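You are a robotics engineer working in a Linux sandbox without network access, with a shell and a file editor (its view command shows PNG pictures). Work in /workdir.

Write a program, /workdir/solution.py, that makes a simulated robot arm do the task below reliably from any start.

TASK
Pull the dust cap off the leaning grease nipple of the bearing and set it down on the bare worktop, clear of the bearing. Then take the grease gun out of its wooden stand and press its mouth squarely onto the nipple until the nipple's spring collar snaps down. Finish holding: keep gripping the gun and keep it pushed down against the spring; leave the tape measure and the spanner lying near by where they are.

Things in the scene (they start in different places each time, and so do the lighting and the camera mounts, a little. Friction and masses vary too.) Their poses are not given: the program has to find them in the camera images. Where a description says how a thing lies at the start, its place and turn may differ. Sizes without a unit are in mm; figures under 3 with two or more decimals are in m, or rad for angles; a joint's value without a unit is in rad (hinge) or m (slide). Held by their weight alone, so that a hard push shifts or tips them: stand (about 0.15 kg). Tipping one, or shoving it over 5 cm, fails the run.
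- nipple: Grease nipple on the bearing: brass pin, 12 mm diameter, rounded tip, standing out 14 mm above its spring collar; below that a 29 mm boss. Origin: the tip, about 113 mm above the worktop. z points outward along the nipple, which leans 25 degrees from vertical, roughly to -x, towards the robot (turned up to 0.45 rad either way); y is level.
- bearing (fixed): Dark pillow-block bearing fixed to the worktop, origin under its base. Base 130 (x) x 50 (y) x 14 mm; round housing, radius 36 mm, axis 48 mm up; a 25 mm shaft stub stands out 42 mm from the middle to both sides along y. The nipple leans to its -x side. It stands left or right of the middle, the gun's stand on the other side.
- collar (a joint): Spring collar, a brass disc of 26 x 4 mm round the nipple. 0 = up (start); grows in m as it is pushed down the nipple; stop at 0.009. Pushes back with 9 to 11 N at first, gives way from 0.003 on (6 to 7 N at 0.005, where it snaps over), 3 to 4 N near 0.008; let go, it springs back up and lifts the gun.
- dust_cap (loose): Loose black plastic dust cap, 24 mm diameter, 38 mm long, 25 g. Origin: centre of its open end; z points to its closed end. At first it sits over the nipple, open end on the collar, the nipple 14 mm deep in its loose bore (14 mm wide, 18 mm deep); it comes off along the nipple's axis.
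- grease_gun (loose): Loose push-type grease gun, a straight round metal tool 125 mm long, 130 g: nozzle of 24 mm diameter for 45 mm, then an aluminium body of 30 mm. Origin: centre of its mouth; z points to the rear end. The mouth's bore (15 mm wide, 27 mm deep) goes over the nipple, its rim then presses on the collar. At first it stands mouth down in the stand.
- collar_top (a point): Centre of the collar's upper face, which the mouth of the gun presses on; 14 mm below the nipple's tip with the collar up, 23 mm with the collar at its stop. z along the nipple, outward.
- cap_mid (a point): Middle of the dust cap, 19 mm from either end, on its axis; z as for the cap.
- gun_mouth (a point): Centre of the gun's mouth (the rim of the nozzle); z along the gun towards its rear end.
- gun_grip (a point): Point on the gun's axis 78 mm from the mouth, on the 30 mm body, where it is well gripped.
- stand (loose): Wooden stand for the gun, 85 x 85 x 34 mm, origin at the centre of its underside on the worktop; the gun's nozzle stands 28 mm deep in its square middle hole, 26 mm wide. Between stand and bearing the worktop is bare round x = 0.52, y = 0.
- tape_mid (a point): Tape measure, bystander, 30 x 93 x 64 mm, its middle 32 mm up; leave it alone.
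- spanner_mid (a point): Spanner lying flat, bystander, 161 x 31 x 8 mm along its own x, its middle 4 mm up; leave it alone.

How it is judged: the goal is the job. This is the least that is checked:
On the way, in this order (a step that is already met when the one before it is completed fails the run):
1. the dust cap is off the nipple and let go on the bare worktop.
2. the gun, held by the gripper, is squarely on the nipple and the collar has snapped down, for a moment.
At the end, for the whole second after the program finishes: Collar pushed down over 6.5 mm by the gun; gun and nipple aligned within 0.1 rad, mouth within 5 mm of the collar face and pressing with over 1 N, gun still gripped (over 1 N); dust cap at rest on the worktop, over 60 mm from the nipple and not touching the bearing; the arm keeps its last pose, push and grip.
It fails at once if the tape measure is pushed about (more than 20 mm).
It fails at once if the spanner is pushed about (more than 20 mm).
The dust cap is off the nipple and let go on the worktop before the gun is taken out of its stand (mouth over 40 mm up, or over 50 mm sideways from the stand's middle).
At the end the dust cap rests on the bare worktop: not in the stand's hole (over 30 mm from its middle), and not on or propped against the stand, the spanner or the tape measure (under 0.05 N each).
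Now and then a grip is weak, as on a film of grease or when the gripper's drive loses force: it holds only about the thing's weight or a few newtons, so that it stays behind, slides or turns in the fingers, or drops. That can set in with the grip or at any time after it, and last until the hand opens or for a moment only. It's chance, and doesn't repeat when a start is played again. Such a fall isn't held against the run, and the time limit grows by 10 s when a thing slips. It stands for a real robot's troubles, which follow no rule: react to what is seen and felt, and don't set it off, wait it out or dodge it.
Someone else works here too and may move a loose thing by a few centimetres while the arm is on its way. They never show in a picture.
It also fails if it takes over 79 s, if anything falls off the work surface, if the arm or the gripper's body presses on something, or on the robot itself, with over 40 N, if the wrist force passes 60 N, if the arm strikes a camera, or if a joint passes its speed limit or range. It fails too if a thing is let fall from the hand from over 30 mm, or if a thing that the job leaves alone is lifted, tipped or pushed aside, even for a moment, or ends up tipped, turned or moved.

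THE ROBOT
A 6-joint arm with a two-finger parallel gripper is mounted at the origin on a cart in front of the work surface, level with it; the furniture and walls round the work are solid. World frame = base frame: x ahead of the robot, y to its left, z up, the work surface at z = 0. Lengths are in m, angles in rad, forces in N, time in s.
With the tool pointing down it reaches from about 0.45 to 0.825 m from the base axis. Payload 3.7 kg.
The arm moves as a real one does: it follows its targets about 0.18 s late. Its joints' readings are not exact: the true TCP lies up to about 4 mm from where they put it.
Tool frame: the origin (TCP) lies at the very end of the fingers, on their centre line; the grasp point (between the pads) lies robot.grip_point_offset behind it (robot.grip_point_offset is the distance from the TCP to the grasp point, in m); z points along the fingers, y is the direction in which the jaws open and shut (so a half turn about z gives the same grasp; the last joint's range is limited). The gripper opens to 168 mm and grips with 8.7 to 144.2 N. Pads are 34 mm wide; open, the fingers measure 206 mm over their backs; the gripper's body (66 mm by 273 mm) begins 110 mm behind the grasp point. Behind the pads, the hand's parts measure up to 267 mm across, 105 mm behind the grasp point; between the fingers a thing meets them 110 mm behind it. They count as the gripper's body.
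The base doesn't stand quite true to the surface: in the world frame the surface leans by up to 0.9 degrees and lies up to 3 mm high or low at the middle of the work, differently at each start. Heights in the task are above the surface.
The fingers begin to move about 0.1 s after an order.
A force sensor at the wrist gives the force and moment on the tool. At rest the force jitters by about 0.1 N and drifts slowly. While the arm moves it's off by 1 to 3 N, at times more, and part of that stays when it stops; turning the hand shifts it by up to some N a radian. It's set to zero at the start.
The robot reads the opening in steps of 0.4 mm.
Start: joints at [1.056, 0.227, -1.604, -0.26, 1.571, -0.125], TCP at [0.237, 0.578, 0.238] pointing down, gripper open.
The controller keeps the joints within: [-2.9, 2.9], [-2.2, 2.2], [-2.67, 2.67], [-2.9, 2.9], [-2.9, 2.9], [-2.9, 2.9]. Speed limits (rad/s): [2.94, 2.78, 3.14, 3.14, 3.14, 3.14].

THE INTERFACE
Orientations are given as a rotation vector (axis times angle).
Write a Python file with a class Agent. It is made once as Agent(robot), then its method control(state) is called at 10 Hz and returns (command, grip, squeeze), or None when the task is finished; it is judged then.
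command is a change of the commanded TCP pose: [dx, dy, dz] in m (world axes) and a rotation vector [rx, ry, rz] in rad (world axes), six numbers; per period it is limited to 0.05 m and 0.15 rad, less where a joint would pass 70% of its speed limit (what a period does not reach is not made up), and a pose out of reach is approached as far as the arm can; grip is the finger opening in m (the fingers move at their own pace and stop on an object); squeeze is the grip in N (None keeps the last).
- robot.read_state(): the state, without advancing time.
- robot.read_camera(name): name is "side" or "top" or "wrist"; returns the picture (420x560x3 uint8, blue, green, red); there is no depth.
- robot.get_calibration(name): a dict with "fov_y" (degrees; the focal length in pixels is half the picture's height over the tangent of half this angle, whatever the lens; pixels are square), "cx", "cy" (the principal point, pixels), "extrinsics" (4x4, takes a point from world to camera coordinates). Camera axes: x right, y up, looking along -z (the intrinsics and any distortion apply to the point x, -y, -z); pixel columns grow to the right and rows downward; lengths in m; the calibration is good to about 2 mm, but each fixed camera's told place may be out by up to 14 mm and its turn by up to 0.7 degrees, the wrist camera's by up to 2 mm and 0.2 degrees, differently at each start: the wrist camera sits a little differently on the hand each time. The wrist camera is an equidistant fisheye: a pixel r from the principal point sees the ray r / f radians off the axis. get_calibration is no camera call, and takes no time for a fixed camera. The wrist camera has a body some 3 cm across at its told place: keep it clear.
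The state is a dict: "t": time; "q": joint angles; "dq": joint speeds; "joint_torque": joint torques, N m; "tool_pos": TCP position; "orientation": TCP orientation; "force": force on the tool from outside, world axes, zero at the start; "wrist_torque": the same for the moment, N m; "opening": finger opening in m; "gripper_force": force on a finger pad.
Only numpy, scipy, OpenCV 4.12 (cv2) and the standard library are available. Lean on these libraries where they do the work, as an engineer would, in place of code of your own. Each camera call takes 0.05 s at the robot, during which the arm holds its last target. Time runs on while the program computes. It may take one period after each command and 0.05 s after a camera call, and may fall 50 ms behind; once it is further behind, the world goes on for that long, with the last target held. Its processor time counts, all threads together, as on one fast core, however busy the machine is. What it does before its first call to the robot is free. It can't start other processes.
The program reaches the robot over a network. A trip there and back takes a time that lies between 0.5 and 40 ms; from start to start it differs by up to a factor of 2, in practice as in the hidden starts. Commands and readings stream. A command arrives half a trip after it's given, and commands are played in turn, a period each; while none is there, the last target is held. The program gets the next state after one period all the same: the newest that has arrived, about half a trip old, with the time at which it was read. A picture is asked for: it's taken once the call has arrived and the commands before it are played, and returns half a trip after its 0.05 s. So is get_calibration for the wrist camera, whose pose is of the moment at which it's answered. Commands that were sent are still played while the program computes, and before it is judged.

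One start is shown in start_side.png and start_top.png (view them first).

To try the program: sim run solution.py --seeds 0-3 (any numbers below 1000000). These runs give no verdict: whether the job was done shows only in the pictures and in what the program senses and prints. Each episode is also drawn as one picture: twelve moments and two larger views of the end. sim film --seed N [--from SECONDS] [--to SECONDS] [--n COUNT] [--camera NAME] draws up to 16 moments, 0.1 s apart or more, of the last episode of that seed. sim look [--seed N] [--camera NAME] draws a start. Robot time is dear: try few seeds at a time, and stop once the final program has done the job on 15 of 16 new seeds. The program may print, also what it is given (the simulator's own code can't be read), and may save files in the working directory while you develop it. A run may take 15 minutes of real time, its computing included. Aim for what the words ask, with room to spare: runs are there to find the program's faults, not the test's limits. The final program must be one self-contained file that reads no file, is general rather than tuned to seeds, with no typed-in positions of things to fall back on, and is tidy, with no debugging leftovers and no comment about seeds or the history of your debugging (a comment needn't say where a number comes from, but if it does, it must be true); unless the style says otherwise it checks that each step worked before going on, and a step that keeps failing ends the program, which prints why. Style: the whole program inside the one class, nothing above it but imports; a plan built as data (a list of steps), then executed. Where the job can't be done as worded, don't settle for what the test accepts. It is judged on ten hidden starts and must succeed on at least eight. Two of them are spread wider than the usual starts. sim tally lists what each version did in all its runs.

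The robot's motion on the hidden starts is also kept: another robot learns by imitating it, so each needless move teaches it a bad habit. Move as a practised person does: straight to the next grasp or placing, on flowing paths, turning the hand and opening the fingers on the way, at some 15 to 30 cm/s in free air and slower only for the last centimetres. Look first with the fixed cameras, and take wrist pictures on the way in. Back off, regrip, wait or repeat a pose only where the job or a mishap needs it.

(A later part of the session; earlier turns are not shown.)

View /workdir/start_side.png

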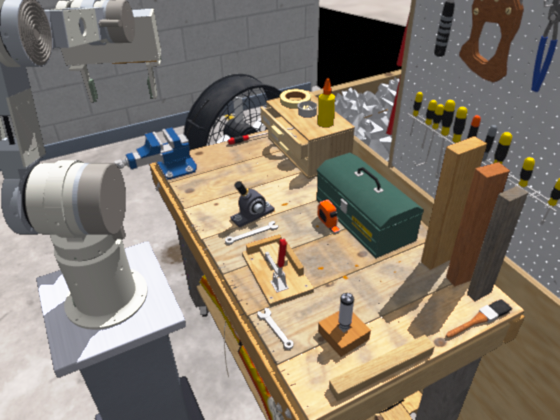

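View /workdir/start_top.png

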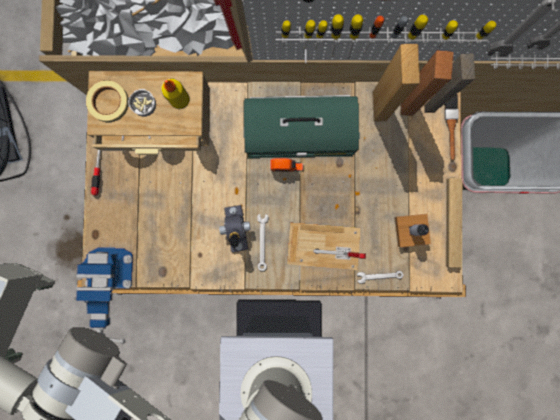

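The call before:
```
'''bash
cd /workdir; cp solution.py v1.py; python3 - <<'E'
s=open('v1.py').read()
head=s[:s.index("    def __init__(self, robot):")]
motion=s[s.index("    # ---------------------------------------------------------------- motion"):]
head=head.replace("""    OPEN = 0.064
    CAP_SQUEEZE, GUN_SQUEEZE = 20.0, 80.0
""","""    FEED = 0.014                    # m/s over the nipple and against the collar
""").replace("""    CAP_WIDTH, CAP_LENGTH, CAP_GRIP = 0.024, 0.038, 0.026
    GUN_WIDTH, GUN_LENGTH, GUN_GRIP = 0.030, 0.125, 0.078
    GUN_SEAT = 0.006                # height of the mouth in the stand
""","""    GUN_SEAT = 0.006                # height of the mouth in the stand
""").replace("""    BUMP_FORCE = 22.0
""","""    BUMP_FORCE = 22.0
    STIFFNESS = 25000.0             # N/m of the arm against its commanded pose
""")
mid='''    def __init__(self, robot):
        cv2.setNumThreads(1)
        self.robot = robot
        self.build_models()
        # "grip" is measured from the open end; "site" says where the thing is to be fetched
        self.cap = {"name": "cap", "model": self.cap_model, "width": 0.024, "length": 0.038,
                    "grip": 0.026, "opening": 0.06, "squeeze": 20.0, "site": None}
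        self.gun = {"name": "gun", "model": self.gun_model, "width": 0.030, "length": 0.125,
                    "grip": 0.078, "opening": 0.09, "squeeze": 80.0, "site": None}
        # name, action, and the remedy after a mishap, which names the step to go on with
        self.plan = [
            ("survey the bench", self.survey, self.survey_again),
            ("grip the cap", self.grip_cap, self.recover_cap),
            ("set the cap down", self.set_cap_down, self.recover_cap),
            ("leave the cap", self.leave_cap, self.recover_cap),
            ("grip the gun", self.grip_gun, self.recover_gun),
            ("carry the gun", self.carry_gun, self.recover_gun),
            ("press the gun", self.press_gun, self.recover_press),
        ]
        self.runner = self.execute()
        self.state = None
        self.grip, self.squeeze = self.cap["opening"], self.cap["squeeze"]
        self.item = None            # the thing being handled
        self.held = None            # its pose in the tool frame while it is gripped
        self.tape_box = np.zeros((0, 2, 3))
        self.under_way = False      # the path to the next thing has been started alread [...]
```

View /workdir/a0.png

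```text
seed 1: ran (23.98 s, 0.06 s of it while the program computed)
  peaks (forces smoothed over 0.04 s; joint_speed as a share of its limit): {'wrist_N': 17.5, 'joint_speed': 0.28}
  printed:
    done: the cap is on the worktop and the gun holds the collar down
    log 1 [('survey the bench', 0.0), ('grip the cap', 0.0), ('set the cap down', 5.1), ('leave the cap', 9.4), ('grip the gun', 10.2), ('carry the gun', 12.8), ('press the gun', 16.8)] max cpu 0.1
seed 2: ran (30.46 s, 2.47 s of it while the program computed)
  peaks (forces smoothed over 0.04 s; joint_speed as a share of its limit): {'wrist_N': 22.82, 'joint_speed': 0.42}
  printed:
    12.6 s, carry the gun: it stays behind in the stand
    21.3 s, press the gun: the collar is not felt
    23.9 s, press the gun: the nipple is not seen
    26.4 s, press the gun: the nipple is not seen
    28.9 s, press the gun: the nipple is not seen
    giving up: 'press the gun' failed 4 times
    log 2 [('survey the bench', 0.0), ('grip the cap', 0.0), ('set the cap down', 5.2), ('leave the cap', 9.2), ('grip the gun', 9.9), ('carry the gun', 12.1), ('carry the gun', 12.9), ('press the gun', 16.8), ('carry the gun', 21.6), ('press the gun', 23.9), ('carry the gun', 24.4), ('press the gun', 26.4), ('carry the gun', 26.9), ('press the gun', 28.8)] max cpu 0.52
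seed 1 drawn, picture: /workdir/pics/film_5_1.png
seed 2 drawn, picture: /workdir/pics/film_5_2.png
2 run
1 2.9 capped_model [ 511.7 -319.4   -1.9] [0.005 0.001 1.   ] col [ 489.6 -328.8   98.8] [0.05 0.27] [0.5 1.7 2. ]
1 2.9 capped_model [ 516.  -329.2   -1.5] [ 0.006 -0.003  1.   ] col [ 494.2 -339.3   99.2] [0.97 0.91] [0.2 0.8 1.4]
2 3.3 capped_model [ 516.1 -329.    -0.5] [ 0.005 -0.009  1.   ] col [ 494.2 -339.6  100.1] [1.   0.99] [0.2 0.3 1.1]
3 3.8 capped_model [ 516.1 -329.     0.4] [ 0.004 -0.009  1.   ] col [ 494.  -339.6  101. ] [1.   0.95] [0.2 0.2 1. ]
4 10.1 cap_model [504.3   0.9  -0.3] [ 0.043 -0.001  0.999] col  [1.] [1.5 0.4 2.1]
5 10.7 stand_model [527.2 256.7  -2.5] [ 0.021 -0.004  1.   ] col  [0.89 1.  ] [0.3 0.4 0.7]
6 11.2 stand_model [527.5 255.3  -3.1] [ 0.025 -0.003  1.   ] col  [0.88 0.99] [0.3 0.1 0.8]
7 11.8 stand_model [528.4 253.7  -3.3] [ 0.027 -0.001  1.   ] col  [0.82 0.99] [0.3 0.2 0.8]
8 13.2 gun_model [13.4 -0.2 67.2] [-0.181 -0.002 -0.983] col  [1.   0.57] [0.5 0.2 0.7]
9 15.2 gun_model [15.3 -0.1 67.5] [-0.198 -0.002 -0.98 ] col  [1. 1.] [0.3 0.2 0.7]
9 15.2 bare_model [ 516.6 -329.2   -0.9] [ 0.009 -0.007  1.   ] col [ 495.  -339.7   99.8] [0.96 0.98] [0.2 0.4 1. ]
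10 15.7 gun_model [15.2 -0.1 67.5] [-0.197 -0.002 -0.98 ] col  [1. 1.] [0.3 0.2 0.7]
10 15.7 bare_model [ 516.4 -329.    -0.1] [ 0.01  -0.006  1.   ] col [ 494.9 -339.4  100.7] [1.   0.98] [0.1 0.2 1.1]
11 16.8 gun_model [15.3 -0.2 67.5] [-0.199 -0.001 -0.98 ] col  [1.  0.8] [0.3 0.2 0.7]
11 16.8 bare_model [ 516.2 -328.9   -0.5] [ 0.009 -0.006  1.   ] col [ 494.6 -339.2  100.2] [1. 1.] [0.2 0.4 1. ]
12 22.6 gun_model [14.1 -0.2 67.8] [-0.185 -0.001 -0.983] col  [1.   0.75] [0.3 0.2 0.7]
1 2.9 capped_model [ 526.1 -373.1   -5.3] [-0.005  0.003  1.   ] col [ 501.9 -366.3   95.2] [1. 1.] [0.2 1.3 1.6]
2 3.4 capped_model [ 525.8 -373.3   -5.8] [-0.006 -0.002  1.   ] col [ 501.5 -367.1   94.6] [1.   0.99] [0.2 0.6 1.2]
3 3.9 capped_model [ 525.9 -372.3   -5.6] [-0.008 -0.007  1.   ] col [ 501.5 -366.5   94.8] [0.96 0.98] [0.2 0.2 1. ]
4 9.9 cap_model [517.7   0.2  -1.9] [ 0.004 -0.016  1.   ] col  [1.] [1.5 0.6 2.1]
5 9.9 stand_model [527.9 117.9   0.5] [ 0. -0.  1.] col  [0.   0.38] [1.  1.  1.2]
5 9.9 stand_model [511.9 115.    1.1] [ 0.002 -0.002  1.   ] col  [0.61 0.95] [0.6 0.8 0.9]
6 10.5 stand_model [510.8 116.8  -0.1] [-0.002 -0.012  1.   ] col  [0.8  0.96] [0.4 0.4 0.7]
7 11.0 stand_model [511.3 114.1  -2.6] [0.008 0.004 1.   ] col  [0.69 0.96] [0.4 0.1 0.8]
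8 12.5 gun_model [32.2  1.2 61. ] [-0.417  0.001 -0.909] col  [0.   0.63] [0.8 0.2 0.9]
8 12.5 gun_model [26.3  1.2 58.6] [-0.33   0.    -0.944] col  [0.   0.76] [0.7 0.2 2. ]
8 12.5 gun_model [26.5  1.4 43.9] [-0.441 -0.    -0.898] col  [0.   0.58] [1.3 0.2 4.3]
8 12.5 gun_model [24.5  1.2 48.7] [-0.369 -0.001 -0.929] col  [0.   0.68] [1.2 0.2 4.6]
8 12.5 gun_model [28.3  1.1 61.4] [-0.376  0.    -0.927] col  [0.   0.67] [1.1 0.2 2.6]
8 12.5 gun_model [25.1  1.1 55.3] [-0.359 -0.    -0.933] col  [0.   0.57] [1.3 0.2 5. ]
8 12.5 gun_model [22.9  1.1 55.9] [-0.303 -0.001 -0.953] col  [0.   0.68] [1.3 0.2 5.1]
8 12.5 gun_model [ 64.7  -2.1 112.8] [-0.375  0.002 -0.927] col  [0.11 0.2 ] [0.6 0.5 1.7]
8 12.5 gun_model [24.8  1.2 52.3] [-0.386 -0.001 -0.923] col  [0.   0.57] [1.3 0.2 4.9]
8 12.5 gun_model [22.3  1.1 65.8] [-0.26  -0.001 -0.966] col  [0.   0.63] [1.1 0.2 4.2]
8 12.5 gun_model [ 64.5  -1.8 123.8] [-0.36   0.004 -0.933] col  [0.23 0.18] [0.6 0.6 1.6]
8 12.5 gun_model [  5.4   0.7 137.5] [ 0.087  0.003 -0.996] col  [0.49 0.5 ] [0.7 0.5 2.1]
8 12.5 gun_model [22.2  1.1 67.4] [-0.252 -0.001 -0.968] col  [0.   0.71] [1.2 0.2 4.9]
9 12.8 gun_model [  5.5   0.4 137.8] [ 0.086  0.007 -0.996] col  [0.5  0.31] [1.  0.5 0.9]
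9 12.8 gun_model [ 18.3   0.4 134.6] [-0.011  0.007 -1.   ] col  [0.46 0.45] [0.7 0.4 2.6]
9 12.8 gun_model [ 20.7   1.2 119. ] [-0.04   0.005 -0.999] col  [0.55 0.33] [0.8 0.4 3.8]
9 12.8 gun_model [-24.7   1.3 114.7] [ 0.327  0.003 -0.945] col  [0.56 0.  ] [12.1  0.7  7.1]
9 12.8 gun_model [ 17.7   0.7 138. ] [-0.013  0.005 -1.   ] col  [0.44 0.43] [0.7 0.4 2.7]
9 12.8 gun_model [ 17.    0.2 141.9] [-0.014  0.007 -1.   ] col  [0.46 0.41] [0.9 0.4 3.9]
9 12.8 gun_model [-24.4   1.2 119.9] [ 0.314  0.003 -0.949] col  [0.53 0.  ] [7.8 0.7 6.4]
9 12.8 gun_model [ 54.5   3.6 161.2] [-0.207  0.002 -0.978] col  [0.29 0.04] [6.6 0.7 5.5]
9 12.8 gun_model [ 17.1   0.4 140.8] [-0.013  0.006 -1.   ] col  [0.46 0.48] [0.8 0.5 3.6]
9 12.8 gun_model [-24.9   1.  125.1] [ 0.309  0.003 -0.951] col  [0.53 0.  ] [5.  0.7 6.1]
9 12.8 gun_model [ 45.2   3.9 170.7] [-0.145  0.001 -0.989] col  [0.22 0.07] [4.7 0.7 4.7]
9 12.8 gun_model [ 16.7   0.2 142.2] [-0.012  0.006 -1.   ] col  [0.41 0.45] [0.9 0.5 4.1]
9 12.8 gun_model [-27.3   0.9 144.6] [ 0.287  0.003 -0.958] col  [0.44 0.  ] [3.7 0.7 9.2]
10 15.1 gun_model [  5.6   0.5 137.8] [ 0.085  0.007 -0.996] col  [0.47 0.23] [1.1 0.5 0.9]
10 15.1 gun_model [ 18.3   0.6 134.2] [-0.01   0.006 -1.   ] col  [0.43 0.41] [0.7 0.4 2.7]
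10 15.1 gun_model [ 20.4   1.2 120.2] [-0.04   0.004 -0.999] col  [0.58 0.32] [0.8 0.4 3.8]
10 15.1 gun_model [-24.8   1.4 115.7] [ 0.326  0.003 -0.945] col  [0.58 0.  ] [12.1  0.7  6.7]
10 15.1 gun_model [ 17.5   0.4 138.8] [-0.013  0.007 -1.   ] col  [0.47 0.45] [0.7 0.4 2.8]
10 15.1 gun_model [ 16.6   0.4 143.3] [-0.014  0.006 -1.   ] col  [0.46 0.5 ] [0.9 0.4 4. ]
10 15.1 gun_model [-24.1   1.2 119.7] [ 0.313  0.003 -0.95 ] col  [0.56 0.  ] [7.8 0.7 6.1]
10 15.1 gun_model [ 61.5   0.1 155.7] [-0.253  0.004 -0.967] col  [0.32 0.  ] [6.3 0.7 5.7]
10 15.1 gun_model [ 16.6   0.4 142.9] [-0.013  0.006 -1.   ] col  [0.43 0.5 ] [0.9 0.4 4. ]
10 15.1 gun_model [-24.8   0.9 125.9] [ 0.306  0.003 -0.952] col  [0.56 0.  ] [5.  0.7 6.2]
10 15.1 gun_model [ 39.5   0.3 176.8] [-0.108  0.003 -0.994] col  [0.25 0.07] [4.4 0.7 4.5]
10 15.1 gun_model [ 16.4   0.4 143.4] [-0.012  0.006 -1.   ] col  [0.46 0.5 ] [0.9 0.4 4. ]
10 15.1 gun_model [-26.5   0.7 137.6] [ 0.296  0.003 -0.955] col  [0.48 0.  ] [3.6 0.7 8. ]
10 15.1 bare_model [ 528.9 -375.8   -5.7] [-0.005 -0.005  1.   ] col [ 504.7 -369.9   94.8] [1. 1.] [0.2 0.9 1.4]
11 15.7 gun_model [ 16.7   0.1 143.4] [-0.016  0.009 -1.   ] col  [0.53 0.52] [0.5 0.4 0.9]
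11 15.7 gun_model [ 10.5   0.3 143.3] [ 0.035  0.008 -0.999] col  [0.5  0.36] [2.6 0.6 2.5]
11 15.7 gun_model [ 20.    0.5 124. ] [-0.046  0.008 -0.999] col  [0.56 0.33] [0.7 0.4 3.4]
11 15.7 gun_model [ -1.7   0.4 123.7] [ 0.13   0.009 -0.991] col  [0.59 0.27] [2.1 0.5 4.6]
11 15.7 gun_model [ 66.4  -0.4 114.4] [-0.372  0.009 -0.928] col  [0.31 0.09] [0.5 0.5 2.3]
11 15.7 gun_model [ 16.2   0.  147. ] [-0.019  0.009 -1.   ] col  [0.49 0.55] [0.8 0.4 3.6]
11 15.7 gun_model [ -5.2  -0.5 133.1] [ 0.138  0.01  -0.99 ] col  [0.47 0.75] [2.  0.5 6.5]
11 15.7 gun_model [ 65.3  -2.4 155.5] [-0.292  0.01  -0.956] col  [0.32 0.11] [0.6 0.4 2.2]
11 15.7 gun_model [ 15.7  -0.2 150. ] [-0.02   0.009 -1.   ] col  [0.42 0.55] [0.8 0.4 3.6]
11 15.7 gun_model [ -8.   -0.7 139.4] [ 0.149  0.009 -0.989] col  [0.44 0.5 ] [1.9 0.6 7.2]
11 15.7 gun_model [ 64.5  -2.7 156.9] [-0.285  0.011 -0.959] col  [0.29 0.11] [0.7 0.5 2.2]
11 15.7 gun_model [ 15.3  -0.1 151.9] [-0.021  0.008 -1.   ] col  [0.44 0.57] [0.8 0.4 3.6]
11 15.7 gun_model [-16.7   0.2 154.5] [ 0.185  0.005 -0.983] col  [0.34 0.12] [2.8 0.7 8.8]
11 15.7 bare_model [ 528.7 -376.9   -6.7] [-0.006 -0.005  1.   ] col [ 504.5 -371.    93.7] [1.   0.98] [0.3 0.6 1.5]
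12 16.8 gun_model [ 16.5   0.2 143.3] [-0.015  0.008 -1.   ] col  [0.53 0.27] [0.5 0.5 0.9]
12 16.8 gun_model [ 49.7   2.  125.1] [-0.254  0.003 -0.967] col  [0.39 0.12] [0.7 0.5 2.4]
12 16.8 gun_model [ 20.    0.5 123.5] [-0.045  0.008 -0.999] col  [0.59 0.19] [0.7 0.5 3.4]
12 16.8 gun_model [ -0.4   0.1 123.5] [ 0.12   0.01  -0.993] col  [0.53 0.27] [2.1 0.5 5. ]
12 16.8 gun_model [ 49.5   2.1 126.8] [-0.254  0.004 -0.967] col  [0.42 0.12] [0.8 0.5 2.3]
12 16.8 gun_model [ 19.8   0.2 124.4] [-0.045  0.01  -0.999] col  [0.56 0.22] [0.8 0.5 3.5]
12 16.8 gun_model [ -2.6  -0.2 130. ] [ 0.124  0.009 -0.992] col  [0.47 0.62] [2.  0.5 6.1]
12 16.8 gun_model [ 46.7   4.3 171.8] [-0.164  0.003 -0.986] col  [0.16 0.13] [0.8 0.7 2.5]
12 16.8 gun_model [ 15.5   0.3 148.6] [-0.016  0.008 -1.   ] col  [0.5  0.32] [0.8 0.5 3.5]
12 16.8 gun_model [ -6.6  -0.8 141. ] [ 0.135  0.008 -0.991] col  [0.41 0.62] [1.9 0.5 7. ]
12 16.8 gun_model [104.7   2.7 107.7] [-0.529  0.005 -0.849] col  [0.2  0.06] [3.4 0.5 4.6]
12 16.8 gun_model [ 15.    0.2 151.2] [-0.018  0.008 -1.   ] col  [0.53 0.27] [0.9 0.5 3.7]
12 16.8 gun_model [-17.7   0.6 154.5] [ 0.192  0.005 -0.981] col  [0.34 0.12] [3.3 0.7 8.7]
12 16.8 bare_model [ 528.7 -372.7   -7.3] [-0.006 -0.008  1.   ] col [ 504.5 -367.1   93.2] [0.52 1.  ] [0.4 0.4 1.4]
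13 21.5 gun_model [ -2.8   0.8 129.9] [ 0.125  0.009 -0.992] col  [0.41 0.  ] [1.2 0.7 1. ]
13 21.5 gun_model [ 20.8   0.8 119.6] [-0.045  0.009 -0.999] col  [0.41 0.07] [0.9 0.6 3.3]
13 21.5 gun_model [ 23.9   0.5 113.6] [-0.058  0.011 -0.998] col  [0.44 0.  ] [11.2  0.7  4.3]
13 21.5 gun_model [-24.9   1.1 101.2] [ 0.353  0.009 -0.936] col  [0.44 0.  ] [13.8  0.7  7.3]
13 21.5 gun_model [ 20.7   0.8 122.9] [-0.051  0.009 -0.999] col  [0.42 0.07] [0.8 0.7 3.4]
13 21.5 gun_model [ 29.2   0.2 106.1] [-0.085  0.013 -0.996] col  [0.38 0.04] [5.8 0.7 5.2]
13 21.5 gun_model [-16.6   0.9 113.6] [ 0.267  0.009 -0.964] col  [0.38 0.  ] [10.6  0.7  9.8]
13 21.5 gun_model [ 30.1  -1.5 134.7] [-0.107  0.013 -0.994] col  [0.31 0.16] [1.  0.6 3.2]
13 21.5 gun_model [ -4.2   0.8 131.3] [ 0.132  0.009 -0.991] col  [0.39 0.  ] [7.3 0.7 7.4]
13 21.5 gun_model [-19.5   0.7 125.2] [ 0.266  0.009 -0.964] col  [0.39 0.  ] [4.5 0.7 7.2]
13 21.5 gun_model [ 30.4  -1.7 135.1] [-0.111  0.013 -0.994] col  [0.29 0.12] [0.9 0.5 3.2]
13 21.5 gun_model [-15.    0.2 149.7] [ 0.18   0.009 -0.984] col  [0.31 0.  ] [6.3 0.8 8.8]
13 21.5 gun_model [-20.8   0.  149.8] [ 0.226  0.009 -0.974] col  [0.25 0.  ] [ 3.9  0.9 10. ]
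14 21.6 gun_model [ -2.8   0.7 129.8] [ 0.125  0.009 -0.992] col  [0.41 0.  ] [1.2 0.7 1. ]
14 21.6 gun_model [ 22.1   0.7 119.7] [-0.055  0.009 -0.998] col  [0.45 0.03] [1.  0.7 3.5]
14 21.6 gun_model [ 34.9   0.4 107.1] [-0.135  0.011 -0.991] col  [0.34 0.05] [7.4 0.7 5.5]
14 21.6 gun_model [-25.2   1.  101.3] [ 0.355  0.009 -0.935] col  [0.44 0.  ] [13.8  0.7  8.4]
14 21.6 gun_model [ 20.    0.8 122.8] [-0.045  0.009 -0.999] col  [0.39 0.04] [0.9 0.7 3.3]
14 21.6 gun_model [ 34.8   0.4 108.2] [-0.135  0.011 -0.991] col  [0.48 0.08] [1.1 0.6 4.9]
14 21.6 gun_model [-16.5   0.9 113.7] [ 0.266  0.009 -0.964] col  [0.41 0.  ] [10.6  0.7  9.5]
14 21.6 gun_model [ 36.9  -0.6 128. ] [-0.155  0.01  -0.988] col  [0.26 0.05] [7.6 0.9 5.9]
14 21.6 gun_model [ 20.6   0.8 117.3] [-0.037  0.009 -0.999] col  [0.47 0.03] [1.3 0.7 6. ]
14 21.6 gun_model [-17.6   0.7 127.7] [ 0.247  0.009 -0.969] col  [0.39 0.  ] [4.9 0.7 8.6]
14 21.6 gun_model [ 33.5  -1.2 132.7] [-0.132  0.011 -0.991] col  [0.31 0.06] [2.8 0.7 3.7]
14 21.6 gun_model [-14.1   0.7 148.1] [ 0.176  0.009 -0.984] col  [0.38 0.  ] [6.3 0.7 8.6]
14 21.6 gun_model [-20.3   0.2 148.2] [ 0.226  0.009 -0.974] col  [0.31 0.  ] [ 4.3  0.8 10.4]
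14 21.6 bare_model [ 529.1 -372.3   -7.2] [-0.005 -0.01   1.   ] col [ 505.  -366.8   93.3] [0.   0.97] [0.5 0.3 1.2]
15 22.3 gun_model [ -2.9   0.4 129.9] [ 0.126  0.01  -0.992] col  [0.44 0.  ] [1.2 0.7 1. ]
15 22.3 gun_model [ 32.    0.1 116.5] [-0.13   0.013 -0.991] col  [0.45 0.14] [0.9 0.6 3.1]
15 22.3 gun_model [  8.1   0.7 118.5] [ 0.061  0.009 -0.998] col  [0.45 0.  ] [12.6  0.7  5. ]
15 22.3 gun_model [-25.2   1.   98.7] [ 0.36   0.009 -0.933] col  [0.44 0.  ] [13.7  0.7  8.5]
15 22.3 gun_model [ 30.7  -0.2 118.5] [-0.125  0.012 -0.992] col  [0.28 0.09] [0.7 0.8 3.4]
15 22.3 gun_model [  4.7   0.6 121.7] [ 0.082  0.009 -0.997] col  [0.45 0.  ] [9.1 0.7 5.3]
15 22.3 gun_model [-16.1   0.7 115.6] [ 0.26   0.009 -0.966] col  [0.45 0.  ] [10.5  0.7  7.5]
15 22.3 gun_model [ 29.3  -0.9 135.4] [-0.104  0.012 -0.995] col  [0.37 0.15] [1.  0.6 3.1]
15 22.3 gun_model [ -6.1   0.4 134.2] [ 0.142  0.009 -0.99 ] col  [0.34 0.  ] [7.4 0.7 7.9]
15 22.3 gun_model [-18.9   0.6 128.3] [ 0.256  0.009 -0.967] col  [0.44 0.  ] [4.5 0.7 7.1]
15 22.3 gun_model [ 21.1 -10.2 171.5] [-0.012  0.014 -1.   ] col  [0.3  0.27] [0.8 0.6 2.9]
15 22.3 gun_model [-12.6   0.5 146.1] [ 0.169  0.009 -0.986] col  [0.34 0.  ] [6.  0.7 8.1]
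15 22.3 gun_model [-21.6   0.  145.1] [ 0.243  0.009 -0.97 ] col  [0.32 0.  ] [3.7 0.9 9.6]
15 22.3 bare_model [ 529.1 -372.4   -7.1] [-0.005 -0.011  1.   ] col [ 504.9 -367.    93.4] [0.   0.98] [0.5 0.3 1.3]
16 23.9 gun_model [ -2.8   0.5 129.8] [ 0.125  0.009 -0.992] col  [0.39 0.  ] [1.2 0.7 1. ]
16 23.9 gun_model [ 31.1   0.5 117.9] [-0.126  0.011 -0.992] col  [0.47 0.11] [0.7 0.6 3.1]
16 23.9 gun_model [ 31.7   0.5 117. ] [-0.129  0.011 -0.992] col  [0.47 0.11] [1.1 0.6 5.6]
16 23.9 gun_model [-26.1   0.8 104.5] [ 0.355  0.009 -0.935] col  [0.42 0.  ] [13.7  0.7  7.8]
16 23.9 gun_model [ 30.7   0.5 119.7] [-0.126  0.01  -0.992] col  [0.5  0.11] [0.7 0.6 2.9]
16 23.9 gun_model [ 31.6  -0.1 108.5] [-0.109  0.012 -0.994] col  [0.42 0.04] [4.9 0.6 4.9]
16 23.9 gun_model [-15.4   0.6 116.7] [ 0.252  0.009 -0.968] col  [0.44 0.  ] [5.5 0.7 5.2]
16 23.9 gun_model [ 25.1  -0.3 137.9] [-0.075  0.01  -0.997] col  [0.46 0.04] [2.2 0.7 3. ]
16 23.9 gun_model [ 20.7   0.8 117.2] [-0.038  0.009 -0.999] col  [0.5  0.04] [1.2 0.7 4.4]
16 23.9 gun_model [-18.1   0.5 122.1] [ 0.262  0.009 -0.965] col  [0.45 0.  ] [4.9 0.7 5.8]
16 23.9 gun_model [ 28.5  -0.5 138.3] [-0.104  0.011 -0.995] col  [0.44 0.09] [2.9 0.6 3.3]
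16 23.9 gun_model [-12.6   0.7 145.9] [ 0.169  0.009 -0.986] col  [0.38 0.  ] [6.1 0.7 8.1]
16 23.9 gun_model [-21.6   0.6 139.6] [ 0.253  0.009 -0.967] col  [0.38 0.  ] [3.5 0.7 8.6]
16 23.9 bare_model [ 529.3 -372.4   -7.3] [-0.005 -0.01   1.   ] col [ 505.2 -366.9   93.2] [0.   0.98] [0.5 0.3 1.3]
17 24.3 gun_model [ -2.7   0.6 129.9] [ 0.125  0.009 -0.992] col  [0.39 0.  ] [1.2 0.7 1. ]
17 24.3 gun_model [ 33.    0.4 117.2] [-0.139  0.011 -0.99 ] col  [0.47 0.09] [1.1 0.6 3. ]
17 24.3 gun_model [ 21.1   0.8 117.3] [-0.042  0.009 -0.999] col  [0.5  0.04] [1.1 0.7 4.8]
17 24.3 gun_model [-25.8   0.8 100.3] [ 0.361  0.009 -0.933] col  [0.35 0.  ] [13.7  0.7  9.3]
17 24.3 gun_model [ 21.4   0.6 122.4] [-0.055  0.009 -0.998] col  [0.47 0.03] [1.  0.7 3.3]
17 24.3 gun_model [ 33.5   0.3 111.9] [-0.132  0.012 -0.991] col  [0.47 0.11] [1.2 0.6 5.3]
17 24.3 gun_model [-15.5   0.6 118.2] [ 0.25   0.009 -0.968] col  [0.34 0.  ] [10.7  0.7 10. ]
17 24.3 gun_model [ 20.   -0.1 139.4] [-0.036  0.009 -0.999] col  [0.49 0.08] [1.1 0.6 3. ]
17 24.3 gun_model [ 20.7   0.9 115.3] [-0.034  0.008 -0.999] col  [0.44 0.03] [1.1 0.7 5. ]
17 24.3 gun_model [-19.3   0.6 126.1] [ 0.263  0.009 -0.965] col  [0.38 0.  ] [4.5 0.7 7.4]
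17 24.3 gun_model [ 29.   -0.7 136.9] [-0.105  0.012 -0.994] col  [0.44 0.06] [4.1 0.6 3.7]
17 24.3 gun_model [-12.8   0.3 146.5] [ 0.17   0.009 -0.985] col  [0.38 0.  ] [6.2 0.8 8.5]
17 24.3 gun_model [-22.5   0.4 138. ] [ 0.263  0.009 -0.965] col  [0.38 0.  ] [3.5 0.7 7.7]
18 24.4 gun_model [ -2.7   0.6 129.9] [ 0.125  0.009 -0.992] col  [0.44 0.  ] [1.2 0.7 1. ]
18 24.4 gun_model [ 31.4   0.3 118.1] [-0.128  0.011 -0.992] col  [0.47 0.09] [0.8 0.6 3. ]
18 24.4 gun_model [ 21.3   0.6 118.1] [-0.046  0.009 -0.999] col  [0.45 0.04] [1.1 0.7 5. ]
18 24.4 gun_model [-25.4   0.9 101.8] [ 0.356  0.009 -0.935] col  [0.41 0.  ] [13.7  0.7  8.8]
18 24.4 gun_model [ 20.6   0.6 122.4] [-0.049  0.009 -0.999] col  [0.44 0.07] [0.9 0.6 3.1]
18 24.4 gun_model [ 32.2   0.3 114.7] [-0.128  0.011 -0.992] col  [0.44 0.08] [1.2 0.7 5.8]
18 24.4 gun_model [-15.7   0.7 116.9] [ 0.254  0.009 -0.967] col  [0.45 0.  ] [10.5  0.7  7.2]
18 24.4 gun_model [ 18.6  -0.2 140.9] [-0.027  0.009 -1.   ] col  [0.43 0.04] [0.9 0.7 3. ]
18 24.4 gun_model [ 20.5   0.7 117.3] [-0.036  0.009 -0.999] col  [0.47 0.04] [1.1 0.7 4.9]
18 24.4 gun_model [-18.4   0.6 126.5] [ 0.255  0.009 -0.967] col  [0.41 0.  ] [4.6 0.7 7.1]
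18 24.4 gun_model [ 32.2  -0.7 134.3] [-0.125  0.012 -0.992] col  [0.44 0.09] [4.1 0.6 3.9]
18 24.4 gun_model [ 17.5  -0.3 139.7] [-0.015  0.009 -1.   ] col  [0.43 0.09] [1.1 0.7 4.5]
18 24.4 gun_model [-22.6   0.4 137. ] [ 0.266  0.009 -0.964] col  [0.41 0.  ] [3.5 0.7 7.6]
18 24.4 bare_model [ 529.3 -372.4   -7.3] [-0.005 -0.01   1.   ] col [ 505.2 -367.    93.2] [0.   0.98] [0.5 0.3 1.3]
19 24.6 gun_model [ -2.8   0.6 129.9] [ 0.125  0.009 -0.992] col  [0.44 0.  ] [1.2 0.7 1. ]
19 24.6 gun_model [ 31.5   0.3 117.9] [-0.129  0.011 -0.992] col  [0.44 0.09] [0.8 0.6 3. ]
19 24.6 gun_model [ 21.1   0.6 119.2] [-0.046  0.009 -0.999] col  [0.47 0.04] [1.1 0.7 4.9]
19 24.6 gun_model [-25.3   1.  105.5] [ 0.348  0.009 -0.938] col  [0.47 0.  ] [13.8  0.7  7.3]
19 24.6 gun_model [ 20.6   0.6 122.4] [-0.049  0.009 -0.999] col  [0.44 0.07] [0.9 0.6 3.1]
19 24.6 gun_model [ 32.8   0.1 111.3] [-0.126  0.013 -0.992] col  [0.44 0.11] [1.1 0.6 5.3]
19 24.6 gun_model [-15.9   0.8 115.8] [ 0.258  0.009 -0.966] col  [0.47 0.  ] [10.5  0.7  7.4]
19 24.6 gun_model [ 18.9  -0.2 140.8] [-0.03   0.009 -1.   ] col  [0.43 0.04] [0.9 0.7 3. ]
19 24.6 gun_model [ 20.5   0.7 117.2] [-0.036  0.009 -0.999] col  [0.44 0.04] [1.1 0.7 4.8]
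19 24.6 gun_model [-18.2   0.5 122.9] [ 0.26   0.009 -0.965] col  [0.44 0.  ] [4.4 0.7 6. ]
19 24.6 gun_model [ 21.8  -7.9 170.4] [-0.028  0.014 -1.   ] col  [0.27 0.25] [0.8 0.6 3. ]
19 24.6 gun_model [-12.5   0.7 145.6] [ 0.169  0.009 -0.986] col  [0.36 0.  ] [6.  0.7 8. ]
19 24.6 gun_model [-21.5  -0.  142.8] [ 0.246  0.009 -0.969] col  [0.27 0.  ] [3.5 0.8 9.6]
19 24.6 bare_model [ 529.3 -372.4   -7.3] [-0.005 -0.01   1.   ] col [ 505.1 -366.9   93.2] [0.   0.98] [0.5 0.3 1.3]
20 26.4 gun_model [ -2.8   0.5 129.8] [ 0.125  0.009 -0.992] col  [0.41 0.  ] [1.2 0.7 1. ]
20 26.4 gun_model [ 30.8   0.5 118.4] [-0.124  0.01  -0.992] col  [0.47 0.09] [0.7 0.6 3. ]
20 26.4 gun_model [ 31.7   0.5 118.3] [-0.132  0.011 -0.991] col  [0.47 0.11] [1.1 0.6 5.3]
20 26.4 gun_model [-25.1   0.9 103.7] [ 0.35   0.009 -0.937] col  [0.47 0.  ] [13.8  0.7  8.6]
20 26.4 gun_model [ 30.8   0.4 119.3] [-0.126  0.01  -0.992] col  [0.5  0.12] [0.7 0.6 2.9]
20 26.4 gun_model [ 27.3   0.5 115.3] [-0.088  0.012 -0.996] col  [0.52 0.05] [2.7 0.7 5.1]
20 26.4 gun_model [-17.5   0.7 116.3] [ 0.269  0.009 -0.963] col  [0.44 0.  ] [5.7 0.7 5.1]
20 26.4 gun_model [ 21.9  -0.7 139.1] [-0.051  0.012 -0.999] col  [0.43 0.08] [1.3 0.6 3. ]
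20 26.4 gun_model [ 21.2   0.8 116.7] [-0.04   0.009 -0.999] col  [0.5  0.04] [1.1 0.6 4.3]
20 26.4 gun_model [-17.7   0.4 123.4] [ 0.256  0.009 -0.967] col  [0.41 0.  ] [6.2 0.7 6.8]
20 26.4 gun_model [ 28.2  -0.5 138.6] [-0.101  0.011 -0.995] col  [0.44 0.09] [2.9 0.6 3.3]
20 26.4 gun_model [-11.9   0.5 144.2] [ 0.166  0.009 -0.986] col  [0.39 0.  ] [6.1 0.7 8.1]
20 26.4 gun_model [-21.4   0.  144.7] [ 0.241  0.009 -0.97 ] col  [0.26 0.  ] [3.5 0.8 9.9]
20 26.4 bare_model [ 529.3 -372.4   -7.2] [-0.005 -0.01   1.   ] col [ 505.2 -366.9   93.3] [0.   0.98] [0.5 0.3 1.3]
21 26.8 gun_model [ -2.8   0.6 129.9] [ 0.125  0.009 -0.992] col  [0.39 0.  ] [1.2 0.7 1. ]
21 26.8 gun_model [ 33.    0.4 117.4] [-0.14   0.011 -0.99 ] col  [0.47 0.09] [1.1 0.6 3. ]
21 26.8 gun_model [ 20.9   0.8 117.6] [-0.041  0.009 -0.999] col  [0.5  0.03] [1.1 0.7 4.6]
21 26.8 gun_model [-25.2   1.  105.1] [ 0.348  0.009 -0.937] col  [0.5 0. ] [13.8  0.7  7.4]
21 26.8 gun_model [ 19.9   0.5 122.8] [-0.044  0.009 -0.999] col  [0.44 0.04] [1.  0.7 3.3]
21 26.8 gun_model [ 33.3   0.8 112.5] [-0.132  0.01  -0.991] col  [0.41 0.08] [1.1 0.6 5.7]
21 26.8 gun_model [-15.3   0.7 117.3] [ 0.25   0.009 -0.968] col  [0.53 0.  ] [10.5  0.7  7.2]
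21 26.8 gun_model [ 18.6  -0.2 140.9] [-0.028  0.009 -1.   ] col  [0.49 0.04] [0.9 0.7 3. ]
21 26.8 gun_model [ 32.9   0.2 107.3] [-0.116  0.012 -0.993] col  [0.47 0.11] [1.1 0.6 4.9]
21 26.8 gun_model [-19.1   0.6 125.6] [ 0.263  0.009 -0.965] col  [0.38 0.  ] [4.5 0.7 7.3]
21 26.8 gun_model [ 35.4  -0.2 132.5] [-0.148  0.009 -0.989] col  [0.44 0.11] [0.9 0.5 2.9]
21 26.8 gun_model [-13.6  -0.7 148.3] [ 0.172  0.009 -0.985] col  [0.3 0. ] [6.3 0.9 8.7]
21 26.8 gun_model [-21.8   0.1 141.6] [ 0.251  0.009 -0.968] col  [0.3 0. ] [3.5 0.8 9.2]
22 26.9 gun_model [ -2.8   0.5 129.9] [ 0.125  0.009 -0.992] col  [0.41 0.  ] [1.2 0.7 1. ]
22 26.9 gun_model [ 32.1   0.3 118.2] [-0.135  0.011 -0.991] col  [0.47 0.08] [1.  0.6 3. ]
22 26.9 gun_model [ 32.6   0.4 118.2] [-0.139  0.011 -0.99 ] col  [0.47 0.11] [1.1 0.6 4.3]
22 26.9 gun_model [-25.7   0.9 101.1] [ 0.358  0.009 -0.934] col  [0.39 0.  ] [13.7  0.7  9.2]
22 26.9 gun_model [ 21.2   0.4 122.5] [-0.054  0.01  -0.998] col  [0.47 0.07] [0.9 0.6 3.1]
22 26.9 gun_model [ 32.9   0.3 113.7] [-0.132  0.012 -0.991] col  [0.45 0.08] [1.1 0.6 4.7]
22 26.9 gun_model [-15.6   0.6 116.9] [ 0.253  0.009 -0.967] col  [0.48 0.  ] [10.5  0.7  7.2]
22 26.9 gun_model [ 27.   -0.2 136.4] [-0.087  0.01  -0.996] col  [0.41 0.04] [2.2 0.7 2.9]
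22 26.9 gun_model [ 20.6   0.8 117.3] [-0.037  0.008 -0.999] col  [0.47 0.03] [1.1 0.7 4.5]
22 26.9 gun_model [-19.5   0.5 125.7] [ 0.265  0.009 -0.964] col  [0.44 0.  ] [4.5 0.7 6. ]
22 26.9 gun_model [ 19.4 -10.3 179.7] [ 0.001  0.015 -1.   ] col  [0.33 0.23] [0.8 0.6 2.9]
22 26.9 gun_model [ 16.9  -0.1 139.7] [-0.011  0.009 -1.   ] col  [0.44 0.04] [1.1 0.6 4.4]
22 26.9 gun_model [-22.6   0.5 137.4] [ 0.265  0.009 -0.964] col  [0.41 0.  ] [3.5 0.7 7.5]
22 26.9 bare_model [ 529.3 -372.3   -7.2] [-0.005 -0.011  1.   ] col [ 505.1 -366.9   93.3] [0.   0.98] [0.5 0.3 1.3]
23 27.1 gun_model [ -2.8   0.5 129.8] [ 0.125  0.009 -0.992] col  [0.41 0.  ] [1.2 0.7 1. ]
23 27.1 gun_model [ 31.5   0.2 118. ] [-0.129  0.011 -0.992] col  [0.44 0.06] [0.8 0.6 3. ]
23 27.1 gun_model [ 21.3   0.6 118.8] [-0.047  0.009 -0.999] col  [0.5  0.03] [1.1 0.7 4.8]
23 27.1 gun_model [-25.5   0.9 105.1] [ 0.349  0.009 -0.937] col  [0.47 0.  ] [13.8  0.7  7.9]
23 27.1 gun_model [ 21.3   0.4 122.4] [-0.055  0.01  -0.998] col  [0.48 0.07] [0.9 0.6 3.1]
23 27.1 gun_model [ 32.8   0.6 112.8] [-0.129  0.011 -0.992] col  [0.44 0.08] [1.1 0.6 5.5]
23 27.1 gun_model [-15.9   0.7 115.7] [ 0.258  0.009 -0.966] col  [0.42 0.  ] [10.5  0.7  7.3]
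23 27.1 gun_model [ 26.9  -0.2 136.3] [-0.087  0.01  -0.996] col  [0.41 0.04] [2.2 0.7 3. ]
23 27.1 gun_model [ 20.7   0.9 116.9] [-0.037  0.008 -0.999] col  [0.45 0.04] [1.1 0.7 4.4]
23 27.1 gun_model [-18.3   0.5 122.8] [ 0.262  0.009 -0.965] col  [0.47 0.  ] [4.4 0.7 5.8]
23 27.1 gun_model [ 16.9  -7.8 174.2] [ 0.006  0.013 -1.   ] col  [0.22 0.14] [1.  0.6 3. ]
23 27.1 gun_model [-12.6   0.3 145.8] [ 0.169  0.009 -0.986] col  [0.38 0.  ] [6.2 0.8 8.4]
23 27.1 gun_model [-22.9   0.5 140.9] [ 0.26   0.009 -0.966] col  [0.42 0.  ] [3.5 0.7 8.6]
23 27.1 bare_model [ 529.3 -372.4   -7.2] [-0.005 -0.01   1.   ] col [ 505.1 -366.9   93.3] [0. 1.] [0.5 0.3 1.3]
24 28.8 gun_model [ -2.8   0.6 129.8] [ 0.125  0.009 -0.992] col  [0.39 0.  ] [1.2 0.7 1. ]
24 28.8 gun_model [ 30.9   0.4 118.2] [-0.125  0.011 -0.992] col  [0.53 0.09] [0.7 0.6 3. ]
24 28.8 gun_model [ 31.1   0.3 119.6] [-0.13   0.01  -0.991] col  [0.42 0.08] [1.  0.6 5.2]
24 28.8 gun_model [-25.8   0.6 101.9] [ 0.358  0.009 -0.934] col  [0.36 0.  ] [13.7  0.7  9.1]
24 28.8 gun_model [ 30.9   0.4 119.4] [-0.127  0.01  -0.992] col  [0.47 0.11] [0.8 0.6 2.9]
24 28.8 gun_model [ 31.9   0.6 114.6] [-0.124  0.01  -0.992] col  [0.45 0.08] [1.  0.6 5.5]
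24 28.8 gun_model [-16.2   0.6 114.8] [ 0.262  0.009 -0.965] col  [0.42 0.  ] [10.4  0.7  7.1]
24 28.8 gun_model [ 24.7  -0.4 138.4] [-0.073  0.011 -0.997] col  [0.47 0.04] [2.2 0.7 3.2]
24 28.8 gun_model [ 21.2   0.9 116.8] [-0.041  0.008 -0.999] col  [0.5  0.04] [1.2 0.6 4.4]
24 28.8 gun_model [-19.2   0.5 122.3] [ 0.269  0.009 -0.963] col  [0.44 0.  ] [4.3 0.7 5.2]
24 28.8 gun_model [ 26.4  -0.7 139.7] [-0.089  0.012 -0.996] col  [0.44 0.06] [3.8 0.6 3.6]
24 28.8 gun_model [-12.6   0.4 146. ] [ 0.169  0.009 -0.986] col  [0.41 0.  ] [6.2 0.7 8.4]
24 28.8 gun_model [-21.4  -0.1 145.2] [ 0.24   0.009 -0.971] col  [0.28 0.  ] [3.5 0.8 9.9]
24 28.8 bare_model [ 529.4 -372.4   -7.3] [-0.005 -0.01   1.   ] col [ 505.2 -366.9   93.2] [0.   0.98] [0.5 0.3 1.3]
```

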